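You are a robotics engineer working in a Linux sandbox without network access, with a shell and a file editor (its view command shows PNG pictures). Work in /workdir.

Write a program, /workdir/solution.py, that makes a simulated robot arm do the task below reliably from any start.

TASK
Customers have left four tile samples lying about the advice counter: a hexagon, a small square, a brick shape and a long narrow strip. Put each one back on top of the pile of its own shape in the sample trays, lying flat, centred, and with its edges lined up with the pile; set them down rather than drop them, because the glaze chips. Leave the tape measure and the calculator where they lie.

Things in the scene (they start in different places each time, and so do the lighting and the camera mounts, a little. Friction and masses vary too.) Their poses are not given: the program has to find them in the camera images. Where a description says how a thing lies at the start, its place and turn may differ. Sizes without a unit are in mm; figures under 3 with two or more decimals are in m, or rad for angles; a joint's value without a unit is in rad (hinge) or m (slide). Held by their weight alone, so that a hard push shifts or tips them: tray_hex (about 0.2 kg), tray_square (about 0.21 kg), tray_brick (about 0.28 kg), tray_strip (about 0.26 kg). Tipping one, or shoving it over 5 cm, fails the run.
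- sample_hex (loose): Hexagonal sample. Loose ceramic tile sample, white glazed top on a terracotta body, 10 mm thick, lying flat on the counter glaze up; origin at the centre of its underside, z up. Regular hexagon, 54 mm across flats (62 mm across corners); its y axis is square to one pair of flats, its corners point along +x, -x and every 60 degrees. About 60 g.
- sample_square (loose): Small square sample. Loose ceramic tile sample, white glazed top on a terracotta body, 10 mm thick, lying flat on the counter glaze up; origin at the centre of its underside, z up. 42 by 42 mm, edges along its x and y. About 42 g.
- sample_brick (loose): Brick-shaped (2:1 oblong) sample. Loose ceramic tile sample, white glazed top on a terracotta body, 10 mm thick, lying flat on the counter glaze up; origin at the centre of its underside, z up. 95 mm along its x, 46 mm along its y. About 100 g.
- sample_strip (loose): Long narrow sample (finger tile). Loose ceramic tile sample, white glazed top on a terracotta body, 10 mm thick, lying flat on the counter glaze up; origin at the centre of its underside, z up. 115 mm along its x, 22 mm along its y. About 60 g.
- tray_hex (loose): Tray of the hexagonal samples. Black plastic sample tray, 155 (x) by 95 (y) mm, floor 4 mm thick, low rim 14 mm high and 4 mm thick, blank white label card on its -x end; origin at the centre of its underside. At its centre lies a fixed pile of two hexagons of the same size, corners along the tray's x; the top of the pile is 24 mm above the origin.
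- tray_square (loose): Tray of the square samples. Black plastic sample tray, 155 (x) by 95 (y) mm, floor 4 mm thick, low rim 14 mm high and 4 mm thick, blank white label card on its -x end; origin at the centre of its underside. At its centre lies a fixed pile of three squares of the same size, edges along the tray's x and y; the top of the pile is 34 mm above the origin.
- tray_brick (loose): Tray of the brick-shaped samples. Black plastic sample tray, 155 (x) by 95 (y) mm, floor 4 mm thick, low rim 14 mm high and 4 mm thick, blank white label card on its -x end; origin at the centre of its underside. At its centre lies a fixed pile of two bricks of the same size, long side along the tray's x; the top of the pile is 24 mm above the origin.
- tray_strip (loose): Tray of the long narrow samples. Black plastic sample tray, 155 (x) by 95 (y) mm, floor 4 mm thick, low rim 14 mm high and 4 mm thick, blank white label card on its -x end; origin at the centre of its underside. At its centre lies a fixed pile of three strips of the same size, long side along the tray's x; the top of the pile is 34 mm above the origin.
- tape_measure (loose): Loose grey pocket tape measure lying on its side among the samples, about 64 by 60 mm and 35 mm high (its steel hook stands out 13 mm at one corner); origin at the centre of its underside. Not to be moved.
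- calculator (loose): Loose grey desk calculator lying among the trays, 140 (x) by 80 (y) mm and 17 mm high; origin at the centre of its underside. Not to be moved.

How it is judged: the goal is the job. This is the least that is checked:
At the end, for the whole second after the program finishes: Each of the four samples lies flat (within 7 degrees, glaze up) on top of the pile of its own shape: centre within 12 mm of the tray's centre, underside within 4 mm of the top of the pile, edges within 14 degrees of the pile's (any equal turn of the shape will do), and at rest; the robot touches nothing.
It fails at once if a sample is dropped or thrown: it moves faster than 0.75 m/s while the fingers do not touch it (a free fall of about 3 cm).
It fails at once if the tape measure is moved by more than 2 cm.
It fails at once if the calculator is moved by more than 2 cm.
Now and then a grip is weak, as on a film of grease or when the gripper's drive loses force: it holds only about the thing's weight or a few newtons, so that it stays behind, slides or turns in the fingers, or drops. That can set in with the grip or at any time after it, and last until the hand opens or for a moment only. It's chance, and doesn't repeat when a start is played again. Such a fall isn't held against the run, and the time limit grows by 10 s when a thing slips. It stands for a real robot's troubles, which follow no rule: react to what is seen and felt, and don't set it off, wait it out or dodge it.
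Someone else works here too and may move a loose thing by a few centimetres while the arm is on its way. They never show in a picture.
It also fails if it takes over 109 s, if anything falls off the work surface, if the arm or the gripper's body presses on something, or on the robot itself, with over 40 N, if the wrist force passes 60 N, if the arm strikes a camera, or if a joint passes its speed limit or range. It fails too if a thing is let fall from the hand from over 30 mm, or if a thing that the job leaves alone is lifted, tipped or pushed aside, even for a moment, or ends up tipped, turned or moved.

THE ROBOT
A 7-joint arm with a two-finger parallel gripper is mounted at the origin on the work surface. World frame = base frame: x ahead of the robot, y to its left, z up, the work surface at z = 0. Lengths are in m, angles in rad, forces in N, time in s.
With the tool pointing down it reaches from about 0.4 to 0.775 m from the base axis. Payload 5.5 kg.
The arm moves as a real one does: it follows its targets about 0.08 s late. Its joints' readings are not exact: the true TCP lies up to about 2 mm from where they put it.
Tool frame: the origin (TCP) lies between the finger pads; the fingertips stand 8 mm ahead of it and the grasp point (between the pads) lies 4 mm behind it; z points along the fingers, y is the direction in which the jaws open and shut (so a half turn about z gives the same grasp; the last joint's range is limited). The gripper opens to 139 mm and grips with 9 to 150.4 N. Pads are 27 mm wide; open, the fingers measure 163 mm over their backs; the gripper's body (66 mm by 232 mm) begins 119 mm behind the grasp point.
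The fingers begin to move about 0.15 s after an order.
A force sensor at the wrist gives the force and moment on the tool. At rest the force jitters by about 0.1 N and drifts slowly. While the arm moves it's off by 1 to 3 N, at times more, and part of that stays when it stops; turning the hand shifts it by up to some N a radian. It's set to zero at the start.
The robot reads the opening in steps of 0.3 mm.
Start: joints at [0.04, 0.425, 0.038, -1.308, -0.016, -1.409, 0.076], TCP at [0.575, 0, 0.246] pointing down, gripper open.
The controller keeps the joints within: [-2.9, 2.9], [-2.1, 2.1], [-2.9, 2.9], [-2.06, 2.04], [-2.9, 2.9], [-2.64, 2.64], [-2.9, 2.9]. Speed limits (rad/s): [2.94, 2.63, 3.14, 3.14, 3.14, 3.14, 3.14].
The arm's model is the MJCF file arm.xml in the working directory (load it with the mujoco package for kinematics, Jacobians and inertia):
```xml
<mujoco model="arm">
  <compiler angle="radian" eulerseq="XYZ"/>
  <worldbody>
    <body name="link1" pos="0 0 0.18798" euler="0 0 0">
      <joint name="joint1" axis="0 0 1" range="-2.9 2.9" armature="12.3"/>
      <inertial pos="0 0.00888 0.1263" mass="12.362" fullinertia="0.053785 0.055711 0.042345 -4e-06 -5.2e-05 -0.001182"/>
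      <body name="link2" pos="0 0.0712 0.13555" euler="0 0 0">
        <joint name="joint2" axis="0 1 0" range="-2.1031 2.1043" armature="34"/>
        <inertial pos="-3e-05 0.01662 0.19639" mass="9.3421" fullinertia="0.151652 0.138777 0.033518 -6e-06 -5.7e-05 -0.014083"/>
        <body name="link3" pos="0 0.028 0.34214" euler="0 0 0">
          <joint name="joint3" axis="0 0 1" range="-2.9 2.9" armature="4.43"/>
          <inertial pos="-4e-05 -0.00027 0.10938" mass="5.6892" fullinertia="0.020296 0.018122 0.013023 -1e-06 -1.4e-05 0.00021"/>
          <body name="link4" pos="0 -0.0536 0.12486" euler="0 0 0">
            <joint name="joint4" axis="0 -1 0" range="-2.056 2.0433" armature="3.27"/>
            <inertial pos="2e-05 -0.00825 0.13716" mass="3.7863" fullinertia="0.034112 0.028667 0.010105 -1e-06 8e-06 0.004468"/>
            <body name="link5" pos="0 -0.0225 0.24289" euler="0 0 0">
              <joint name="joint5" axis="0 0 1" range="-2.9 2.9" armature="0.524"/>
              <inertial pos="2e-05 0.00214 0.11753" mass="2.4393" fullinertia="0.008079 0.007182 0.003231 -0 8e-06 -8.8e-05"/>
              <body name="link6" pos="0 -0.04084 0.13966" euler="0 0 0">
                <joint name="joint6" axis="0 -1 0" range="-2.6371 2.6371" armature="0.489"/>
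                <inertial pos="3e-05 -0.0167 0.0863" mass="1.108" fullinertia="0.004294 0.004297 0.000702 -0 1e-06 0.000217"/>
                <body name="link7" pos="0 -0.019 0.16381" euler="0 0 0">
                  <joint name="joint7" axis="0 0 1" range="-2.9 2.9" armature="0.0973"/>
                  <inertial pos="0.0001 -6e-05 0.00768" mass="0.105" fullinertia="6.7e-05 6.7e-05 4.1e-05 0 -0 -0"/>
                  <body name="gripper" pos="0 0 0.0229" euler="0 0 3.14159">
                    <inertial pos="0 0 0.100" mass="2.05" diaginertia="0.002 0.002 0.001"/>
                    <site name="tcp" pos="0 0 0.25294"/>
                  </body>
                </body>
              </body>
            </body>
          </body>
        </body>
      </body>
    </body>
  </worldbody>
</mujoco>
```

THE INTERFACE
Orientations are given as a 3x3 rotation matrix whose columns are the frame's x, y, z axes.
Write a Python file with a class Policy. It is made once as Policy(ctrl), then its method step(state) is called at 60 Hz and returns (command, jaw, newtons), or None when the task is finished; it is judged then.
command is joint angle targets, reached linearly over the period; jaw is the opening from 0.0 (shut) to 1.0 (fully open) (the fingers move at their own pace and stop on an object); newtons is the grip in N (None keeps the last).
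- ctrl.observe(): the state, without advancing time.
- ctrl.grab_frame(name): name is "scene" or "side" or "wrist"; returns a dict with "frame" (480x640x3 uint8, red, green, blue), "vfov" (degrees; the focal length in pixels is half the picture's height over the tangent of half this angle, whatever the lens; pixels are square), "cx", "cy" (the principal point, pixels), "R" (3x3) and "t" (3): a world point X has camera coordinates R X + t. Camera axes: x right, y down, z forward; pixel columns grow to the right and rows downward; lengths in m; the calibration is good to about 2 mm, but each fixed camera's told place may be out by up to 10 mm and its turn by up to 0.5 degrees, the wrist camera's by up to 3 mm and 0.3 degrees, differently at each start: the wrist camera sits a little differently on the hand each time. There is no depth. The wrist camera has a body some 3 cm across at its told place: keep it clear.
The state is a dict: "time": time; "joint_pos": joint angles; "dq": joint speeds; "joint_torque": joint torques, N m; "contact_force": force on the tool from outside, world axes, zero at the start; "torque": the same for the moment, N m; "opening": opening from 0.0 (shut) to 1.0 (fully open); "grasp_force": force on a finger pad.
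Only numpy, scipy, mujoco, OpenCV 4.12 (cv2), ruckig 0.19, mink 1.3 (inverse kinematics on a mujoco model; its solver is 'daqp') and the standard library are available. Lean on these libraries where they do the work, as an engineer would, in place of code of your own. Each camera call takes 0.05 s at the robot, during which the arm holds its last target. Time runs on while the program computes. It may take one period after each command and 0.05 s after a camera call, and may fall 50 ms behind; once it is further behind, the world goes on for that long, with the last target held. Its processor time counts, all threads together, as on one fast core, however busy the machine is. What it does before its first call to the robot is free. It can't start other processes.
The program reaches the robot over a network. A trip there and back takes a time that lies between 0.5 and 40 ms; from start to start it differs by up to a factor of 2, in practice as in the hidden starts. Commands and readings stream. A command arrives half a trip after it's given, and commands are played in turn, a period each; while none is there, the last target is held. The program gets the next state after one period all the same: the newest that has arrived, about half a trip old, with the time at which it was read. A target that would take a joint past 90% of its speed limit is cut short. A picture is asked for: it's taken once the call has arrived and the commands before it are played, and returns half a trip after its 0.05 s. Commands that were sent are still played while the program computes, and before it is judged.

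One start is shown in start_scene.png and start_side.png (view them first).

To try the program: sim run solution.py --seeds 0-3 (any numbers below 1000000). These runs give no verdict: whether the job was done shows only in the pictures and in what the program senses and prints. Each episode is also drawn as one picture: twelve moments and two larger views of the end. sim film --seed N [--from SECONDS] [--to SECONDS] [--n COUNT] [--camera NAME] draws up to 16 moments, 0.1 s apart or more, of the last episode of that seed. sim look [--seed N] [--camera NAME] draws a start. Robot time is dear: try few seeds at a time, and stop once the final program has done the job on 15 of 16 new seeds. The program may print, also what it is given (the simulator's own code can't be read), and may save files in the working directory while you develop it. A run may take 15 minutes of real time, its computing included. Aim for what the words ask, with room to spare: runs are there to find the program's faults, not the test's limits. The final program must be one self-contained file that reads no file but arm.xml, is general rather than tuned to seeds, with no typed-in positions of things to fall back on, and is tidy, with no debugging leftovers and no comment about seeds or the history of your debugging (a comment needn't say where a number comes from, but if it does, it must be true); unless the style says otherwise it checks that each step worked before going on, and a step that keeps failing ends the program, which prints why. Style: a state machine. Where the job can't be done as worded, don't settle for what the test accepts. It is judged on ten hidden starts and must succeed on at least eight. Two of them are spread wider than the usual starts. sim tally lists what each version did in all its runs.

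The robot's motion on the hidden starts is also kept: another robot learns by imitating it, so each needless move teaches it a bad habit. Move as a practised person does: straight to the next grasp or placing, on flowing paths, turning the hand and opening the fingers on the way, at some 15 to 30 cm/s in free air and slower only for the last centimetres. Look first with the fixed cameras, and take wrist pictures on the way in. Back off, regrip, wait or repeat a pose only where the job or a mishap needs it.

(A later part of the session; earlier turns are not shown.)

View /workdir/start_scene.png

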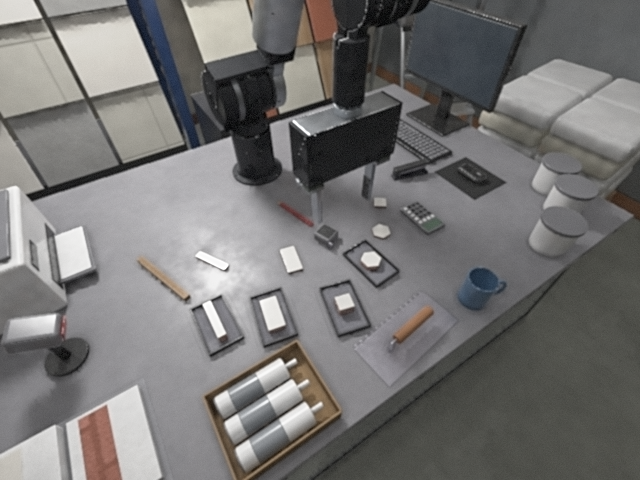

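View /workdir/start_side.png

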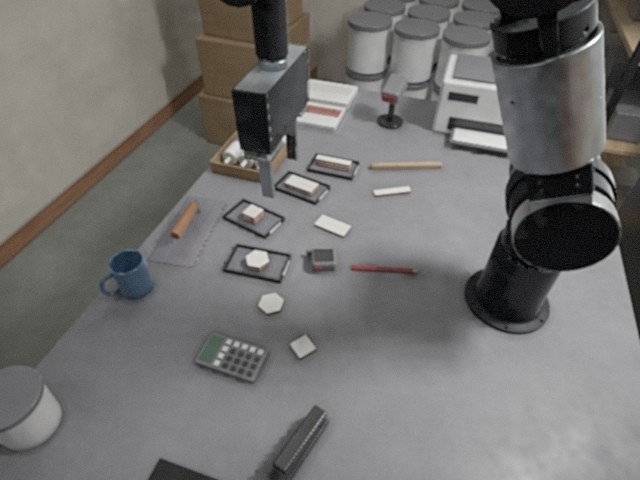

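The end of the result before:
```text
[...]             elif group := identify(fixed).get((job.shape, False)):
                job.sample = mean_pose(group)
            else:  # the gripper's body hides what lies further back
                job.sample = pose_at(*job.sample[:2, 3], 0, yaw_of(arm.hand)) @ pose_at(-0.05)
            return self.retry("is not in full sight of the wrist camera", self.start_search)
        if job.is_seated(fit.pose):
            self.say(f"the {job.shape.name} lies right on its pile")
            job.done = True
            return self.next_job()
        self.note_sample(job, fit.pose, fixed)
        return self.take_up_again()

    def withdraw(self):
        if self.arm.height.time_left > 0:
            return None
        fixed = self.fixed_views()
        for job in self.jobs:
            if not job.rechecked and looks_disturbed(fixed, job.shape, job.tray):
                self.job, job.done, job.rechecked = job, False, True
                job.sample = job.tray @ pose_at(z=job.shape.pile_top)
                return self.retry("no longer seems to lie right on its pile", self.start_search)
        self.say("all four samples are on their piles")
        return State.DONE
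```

```bash
cd /workdir && md5sum solution.py && sim run solution.py --seeds 200-207 2>&1 | tail -120
```

```text
db71c83a55644dd29c4366c3fe825889  solution.py
seed 200: ran (23.59 s, 0.47 s of it while the program computed)
  peaks (forces smoothed over 0.04 s; joint_speed as a share of its limit): {'wrist_N': 14.78, 'joint_speed': 0.56}
  printed:
      5.5 s  the brick is on its pile, 0.2 mm and 0.2 degrees off
     10.9 s  the square is on its pile, 0.3 mm and 0.7 degrees off
     16.5 s  the hexagon is on its pile, 0.3 mm and 0.5 degrees off
     21.4 s  the strip is on its pile, 0.4 mm and 0.3 degrees off
     22.2 s  all four samples are on their piles
seed 201: ran (25.83 s, 0.42 s of it while the program computed)
  peaks (forces smoothed over 0.04 s; joint_speed as a share of its limit): {'wrist_N': 14.24, 'joint_speed': 0.32}
  printed:
      5.1 s  the brick is on its pile, 0.1 mm and 0.1 degrees off
     11.7 s  the square is on its pile, 0.4 mm and 0.5 degrees off
     17.2 s  the strip is on its pile, 0.5 mm and 0.1 degrees off
     23.6 s  the hexagon is on its pile, 0.3 mm and 0.0 degrees off
     24.4 s  all four samples are on their piles
seed 202: ran (24.62 s, 0.47 s of it while the program computed)
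  peaks (forces smoothed over 0.04 s; joint_speed as a share of its limit): {'wrist_N': 14.57, 'joint_speed': 0.62}
  printed:
      6.8 s  the hexagon is on its pile, 0.1 mm and 0.3 degrees off
     12.8 s  the brick is on its pile, 0.2 mm and 0.3 degrees off
     17.8 s  the strip is on its pile, 0.4 mm and 0.1 degrees off
     22.4 s  the square is on its pile, 0.4 mm and 0.0 degrees off
     23.2 s  all four samples are on their piles
seed 203: ran (27.82 s, 0.41 s of it while the program computed)
  peaks (forces smoothed over 0.04 s; joint_speed as a share of its limit): {'wrist_N': 14.77, 'joint_speed': 0.35}; upsets: ['sample_hex was moved 23 mm at 3.5 s']
  printed:
      6.0 s  the strip is on its pile, 0.4 mm and 0.1 degrees off
     12.3 s  the square is on its pile, 0.2 mm and 0.0 degrees off
     13.7 s  the hexagon has moved by 21 mm
     18.9 s  the hexagon is on its pile, 0.6 mm and 0.4 degrees off
     25.6 s  the brick is on its pile, 0.4 mm and 0.1 degrees off
     26.4 s  all four samples are on their piles
seed 204: ran (25.21 s, 0.59 s of it while the program computed)
  peaks (forces smoothed over 0.04 s; joint_speed as a share of its limit): {'wrist_N': 13.24, 'joint_speed': 0.32}
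  printed:
      5.0 s  the square is on its pile, 0.5 mm and 0.2 degrees off
     11.0 s  the brick is on its pile, 0.4 mm and 0.1 degrees off
     17.5 s  the strip is on its pile, 0.2 mm and 0.2 degrees off
     23.0 s  the hexagon is on its pile, 0.2 mm and 0.0 degrees off
     23.8 s  all four samples are on their piles
seed 205: ran (23.18 s, 0.45 s of it while the program computed)
  peaks (forces smoothed over 0.04 s; joint_speed as a share of its limit): {'wrist_N': 13.15, 'joint_speed': 0.32}; upsets: ['sample_hex was moved 21 mm at 1.1 s']
  printed:
      1.8 s  the hexagon has moved by 22 mm
      5.5 s  the hexagon is on its pile, 0.3 mm and 0.0 degrees off
      9.9 s  the brick is on its pile, 0.6 mm and 0.1 degrees off
     16.0 s  the strip is on its pile, 0.4 mm and 0.0 degrees off
     21.0 s  the square is on its pile, 0.7 mm and 0.4 degrees off
     21.8 s  all four samples are on their piles
seed 206: ran (23.27 s, 0.47 s of it while the program computed)
  peaks (forces smoothed over 0.04 s; joint_speed as a share of its limit): {'wrist_N': 13.93, 'joint_speed': 0.27}; upsets: ['sample_hex was moved 22 mm at 12.4 s']
  printed:
      6.4 s  the brick is on its pile, 0.3 mm and 0.3 degrees off
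     11.3 s  the square is on its pile, 0.4 mm and 0.4 degrees off
     16.3 s  the strip is on its pile, 0.3 mm and 0.2 degrees off
     21.0 s  the hexagon is on its pile, 0.5 mm and 0.0 degrees off
     21.9 s  all four samples are on their piles
seed 207: ran (24.98 s, 0.53 s of it while the program computed)
  peaks (forces smoothed over 0.04 s; joint_speed as a share of its limit): {'wrist_N': 14.19, 'joint_speed': 0.4}; upsets: ['sample_hex was moved 16 mm at 1.1 s']
  printed:
      1.8 s  the hexagon has moved by 16 mm
      5.6 s  the hexagon is on its pile, 0.6 mm and 0.2 degrees off
     11.4 s  the brick is on its pile, 0.2 mm and 0.2 degrees off
     17.1 s  the strip is on its pile, 0.3 mm and 0.3 degrees off
     22.8 s  the square is on its pile, 0.5 mm and 0.3 degrees off
     23.6 s  all four samples are on their piles
seed 200 drawn, picture: /workdir/pics/film_59_200.png
seed 201 drawn, picture: /workdir/pics/film_59_201.png
seed 202 drawn, picture: /workdir/pics/film_59_202.png
seed 203 drawn, picture: /workdir/pics/film_59_203.png
seed 204 drawn, picture: /workdir/pics/film_59_204.png
seed 205 drawn, picture: /workdir/pics/film_59_205.png
seed 206 drawn, picture: /workdir/pics/film_59_206.png
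seed 207 drawn, picture: /workdir/pics/film_59_207.png
8 run
```

```bash
cd /workdir && python dev/ends.py pics/film_59_20*.png && python -c "
import cv2; print(cv2.imread('pics/ends.png').shape)"
```

View /workdir/pics/ends.png

```text
(1072, 1920, 3)
```

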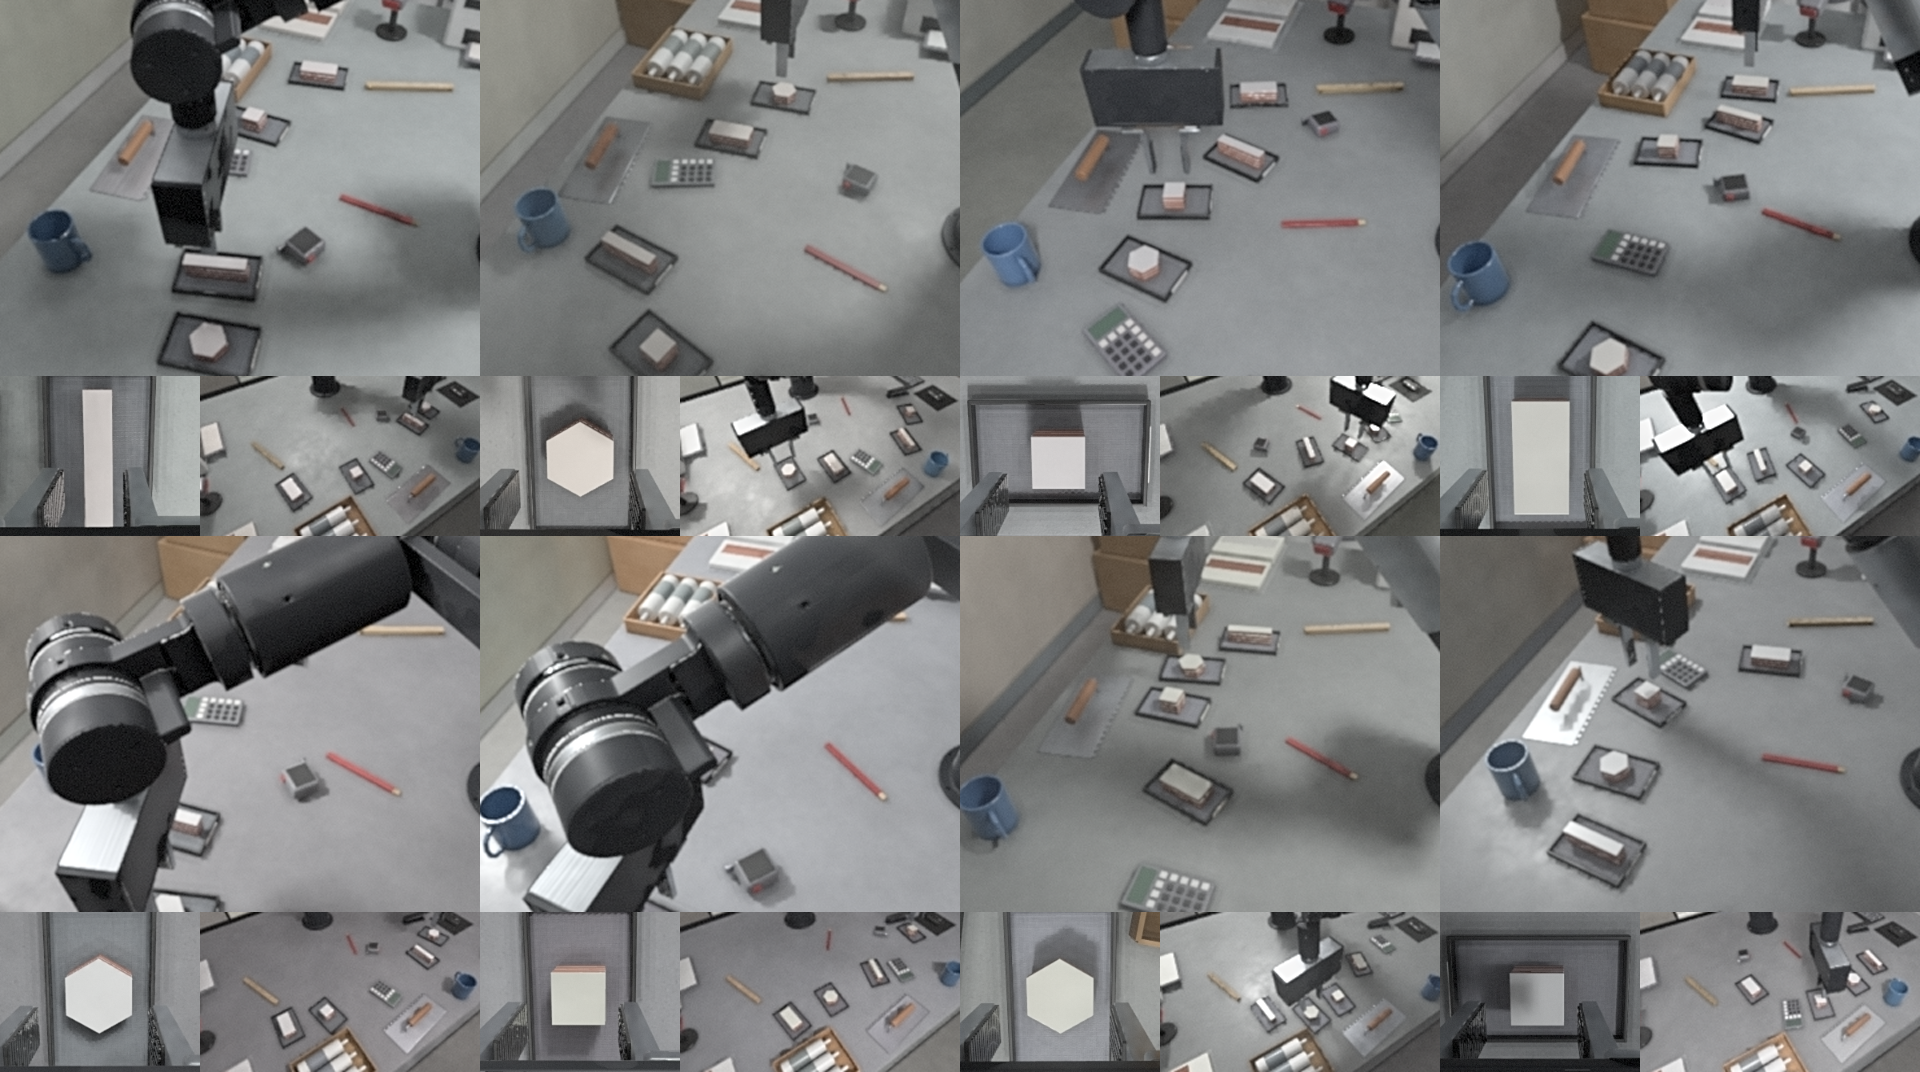

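```bash
cd /workdir && sim run solution.py --seeds 208-215 2>&1 | tail -120
```

```text
seed 208: ran (25.09 s, 0.41 s of it while the program computed)
  peaks (forces smoothed over 0.04 s; joint_speed as a share of its limit): {'wrist_N': 13.37, 'joint_speed': 0.4}
  printed:
      3.0 s  the brick stayed behind
      7.6 s  the brick is on its pile, 0.6 mm and 0.3 degrees off
     12.8 s  the strip is on its pile, 0.3 mm and 0.3 degrees off
     17.9 s  the hexagon is on its pile, 0.3 mm and 0.0 degrees off
     22.9 s  the square is on its pile, 0.4 mm and 0.1 degrees off
     23.7 s  all four samples are on their piles
seed 209: ran (22.35 s, 0.43 s of it while the program computed)
  peaks (forces smoothed over 0.04 s; joint_speed as a share of its limit): {'wrist_N': 12.75, 'joint_speed': 0.31}
  printed:
      5.8 s  the hexagon is on its pile, 0.5 mm and 0.1 degrees off
     10.4 s  the square is on its pile, 0.2 mm and 0.0 degrees off
     15.1 s  the strip is on its pile, 0.1 mm and 0.0 degrees off
     20.1 s  the brick is on its pile, 0.2 mm and 0.2 degrees off
     20.9 s  all four samples are on their piles
seed 210: ran (23.32 s, 0.46 s of it while the program computed)
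  peaks (forces smoothed over 0.04 s; joint_speed as a share of its limit): {'wrist_N': 12.54, 'joint_speed': 0.28}; upsets: ['sample_hex was moved 23 mm at 14.8 s']
  printed:
      5.2 s  the brick is on its pile, 0.6 mm and 0.0 degrees off
     11.3 s  the strip is on its pile, 0.2 mm and 0.4 degrees off
     16.2 s  the square is on its pile, 0.4 mm and 0.6 degrees off
     17.4 s  the hexagon has moved by 24 mm
     21.1 s  the hexagon is on its pile, 0.4 mm and 0.6 degrees off
     21.9 s  all four samples are on their piles
seed 211: ran (26.24 s, 0.54 s of it while the program computed)
  peaks (forces smoothed over 0.04 s; joint_speed as a share of its limit): {'wrist_N': 13.48, 'joint_speed': 0.34}; upsets: ['sample_hex was moved 22 mm at 15.7 s']
  printed:
      5.3 s  the brick is on its pile, 0.2 mm and 0.0 degrees off
     10.8 s  the square is on its pile, 0.2 mm and 0.3 degrees off
     17.6 s  the strip is on its pile, 0.3 mm and 0.3 degrees off
     18.9 s  the hexagon has moved by 22 mm
     24.0 s  the hexagon is on its pile, 0.2 mm and 0.2 degrees off
     24.8 s  all four samples are on their piles
seed 212: ran (22.78 s, 0.42 s of it while the program computed)
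  peaks (forces smoothed over 0.04 s; joint_speed as a share of its limit): {'wrist_N': 13.47, 'joint_speed': 0.58}
  printed:
      5.6 s  the hexagon is on its pile, 1.0 mm and 0.1 degrees off
     10.3 s  the strip is on its pile, 0.7 mm and 0.2 degrees off
     15.5 s  the brick is on its pile, 0.2 mm and 0.0 degrees off
     20.6 s  the square is on its pile, 0.3 mm and 0.2 degrees off
     21.4 s  all four samples are on their piles
seed 213: ran (22.96 s, 0.64 s of it while the program computed)
  peaks (forces smoothed over 0.04 s; joint_speed as a share of its limit): {'wrist_N': 13.71, 'joint_speed': 0.57}
  printed:
      5.6 s  the strip is on its pile, 0.2 mm and 0.1 degrees off
     10.8 s  the brick is on its pile, 0.5 mm and 0.1 degrees off
     15.8 s  the square is on its pile, 0.4 mm and 0.1 degrees off
     20.7 s  the hexagon is on its pile, 0.1 mm and 0.2 degrees off
     21.6 s  all four samples are on their piles
seed 214: ran (24.93 s, 0.42 s of it while the program computed)
  peaks (forces smoothed over 0.04 s; joint_speed as a share of its limit): {'wrist_N': 14.42, 'joint_speed': 0.49}; upsets: ['sample_hex was moved 24 mm at 1.2 s']
  printed:
      5.4 s  the strip is on its pile, 0.1 mm and 0.1 degrees off
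     10.7 s  the brick is on its pile, 0.4 mm and 0.2 degrees off
     16.0 s  the square is on its pile, 0.2 mm and 0.2 degrees off
     17.3 s  the hexagon has moved by 24 mm
     22.7 s  the hexagon is on its pile, 0.3 mm and 0.0 degrees off
     23.5 s  all four samples are on their piles
seed 215: ran (24.12 s, 0.52 s of it while the program computed)
  peaks (forces smoothed over 0.04 s; joint_speed as a share of its limit): {'wrist_N': 13.83, 'joint_speed': 0.57}; upsets: ['sample_hex was moved 25 mm at 3.7 s']
  printed:
      5.3 s  the square is on its pile, 0.3 mm and 0.1 degrees off
     10.5 s  the strip is on its pile, 0.7 mm and 0.0 degrees off
     16.9 s  the hexagon is on its pile, 0.5 mm and 0.1 degrees off
     21.9 s  the brick is on its pile, 0.3 mm and 0.1 degrees off
     22.7 s  all four samples are on their piles
seed 208 drawn, picture: /workdir/pics/film_67_208.png
seed 209 drawn, picture: /workdir/pics/film_67_209.png
seed 210 drawn, picture: /workdir/pics/film_67_210.png
seed 211 drawn, picture: /workdir/pics/film_67_211.png
seed 212 drawn, picture: /workdir/pics/film_67_212.png
seed 213 drawn, picture: /workdir/pics/film_67_213.png
seed 214 drawn, picture: /workdir/pics/film_67_214.png
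seed 215 drawn, picture: /workdir/pics/film_67_215.png
8 run
```

```bash
cd /workdir && python dev/ends.py pics/film_67_2*.png; sim film --seed 208 --from 2.0 --to 5.0 --n 16 --camera wrist; sim tally | tail -40; md5sum solution.py
```

View /workdir/pics/ends.png

```text
picture: /workdir/pics/part_2_208.png
versions 1-6: 24 runs
version 7, dev/mislay0.py: 1 runs, on seeds 10; peak wrist force 16 N, highest fall 0 mm, largest shift of a thing to be left alone 0 mm
version 8, dev/mislay1.py: 1 runs, on seeds 12; peak wrist force 34 N, highest fall 1 mm, largest shift of a thing to be left alone 0 mm
version 9, dev/mislay2.py: 1 runs, on seeds 13; peak wrist force 44 N, highest fall 10 mm, largest shift of a thing to be left alone 0 mm
version 10, dev/mislay0.py: 1 runs, on seeds 10; peak wrist force 19 N, highest fall 0 mm, largest shift of a thing to be left alone 0 mm
version 11, dev/mislay1.py: 1 runs, on seeds 12; peak wrist force 16 N, highest fall 1 mm, largest shift of a thing to be left alone 0 mm
version 12, dev/mislay2.py: 1 runs, on seeds 13; peak wrist force 56 N, highest fall 1 mm, largest shift of a thing to be left alone 0 mm
version 13, dev/mislay2.py: 1 runs, on seeds 13; peak wrist force 19 N, highest fall 3 mm, largest shift of a thing to be left alone 0 mm
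version 14, solution.py: 16 runs, on seeds 100-115; peak wrist force 52 N, highest fall 0 mm, largest shift of a thing to be left alone 0 mm
version 15, dev/slip_test.py: 2 runs, on seeds 14-15; peak wrist force 23 N, highest fall 13 mm, largest shift of a thing to be left alone 0 mm
version 16, dev/recorded.py: 1 runs, on seeds 110; peak wrist force 20 N, highest fall 0 mm, largest shift of a thing to be left alone 0 mm
version 17, dev/early_test.py: 1 runs, on seeds 110; peak wrist force 13 N, highest fall 0 mm, largest shift of a thing to be left alone 0 mm
version 18, solution.py as it stands: 16 runs, on seeds 200-215; peak wrist force 15 N, highest fall 2 mm, largest shift of a thing to be left alone 0 mm
db71c83a55644dd29c4366c3fe825889  solution.py
```

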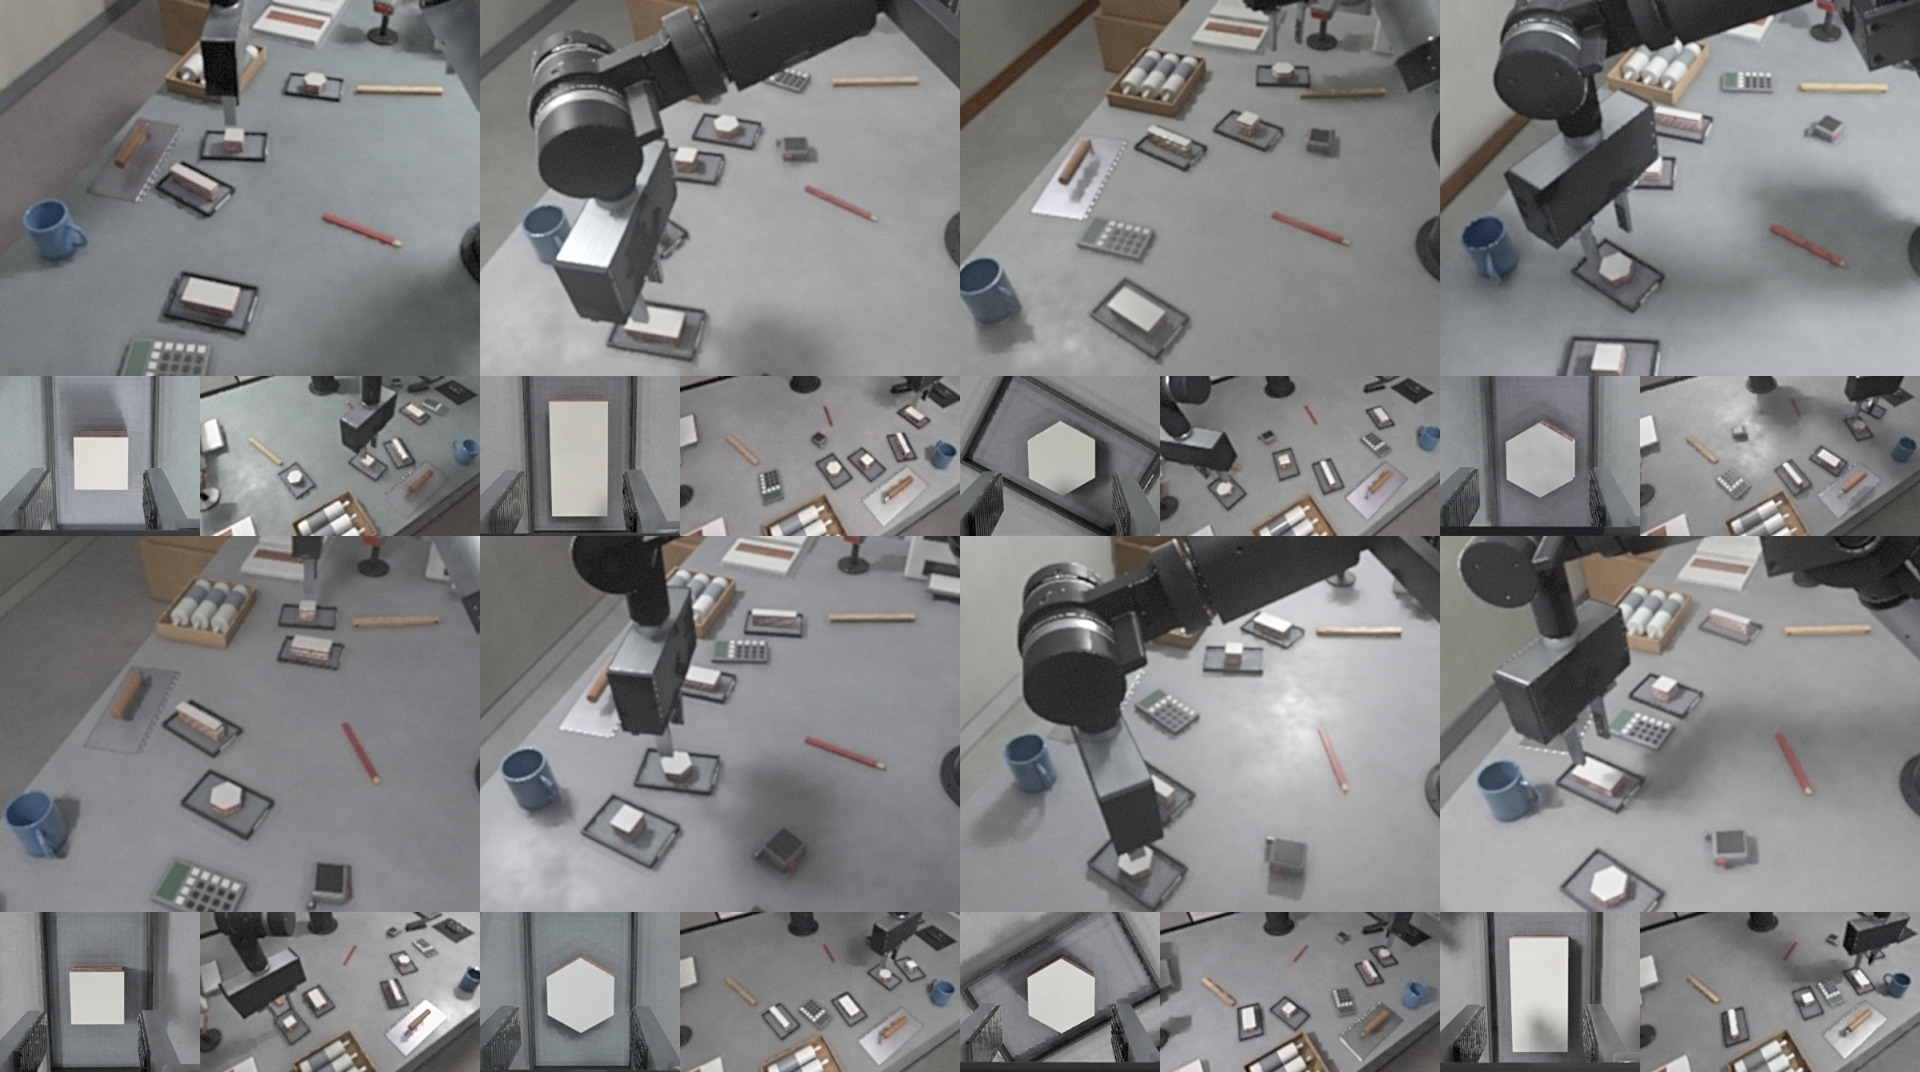

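View /workdir/pics/part_2_208.png

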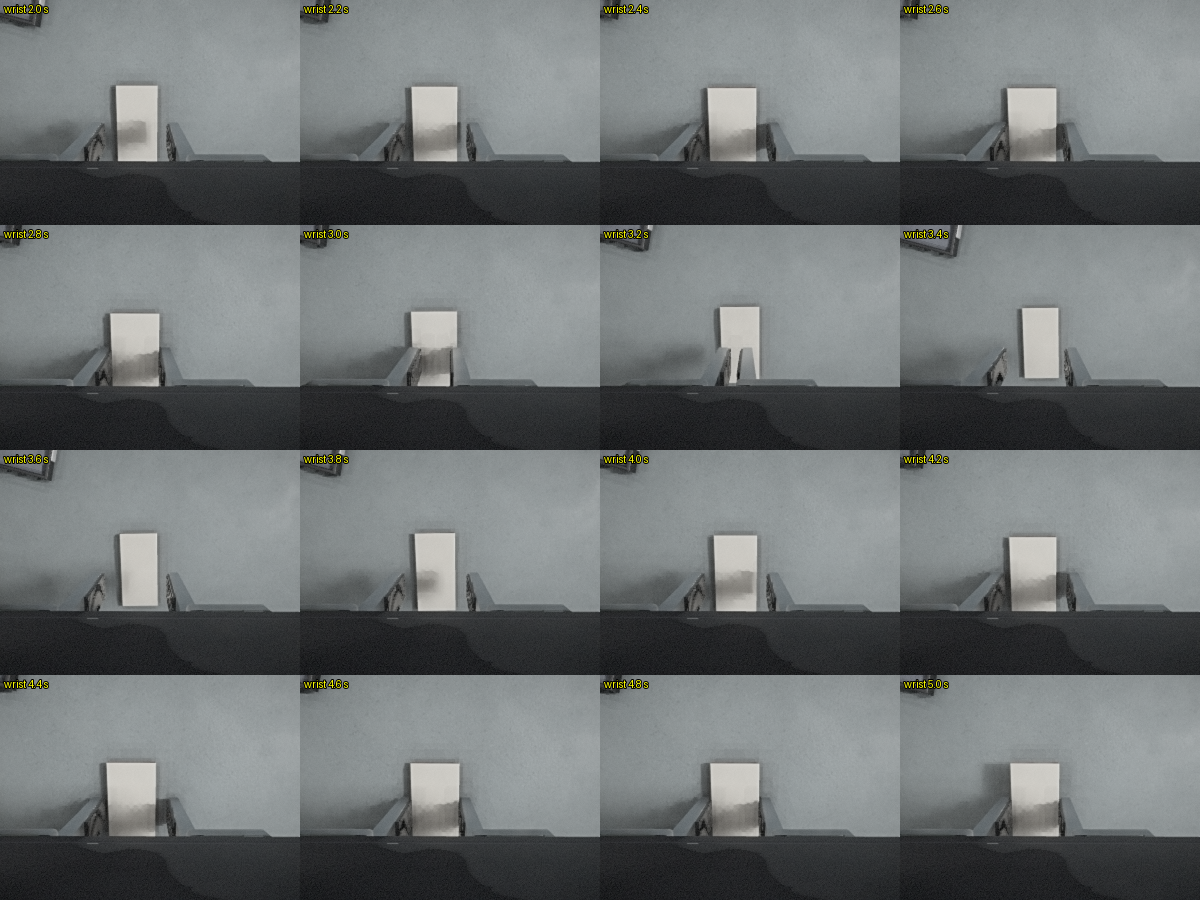

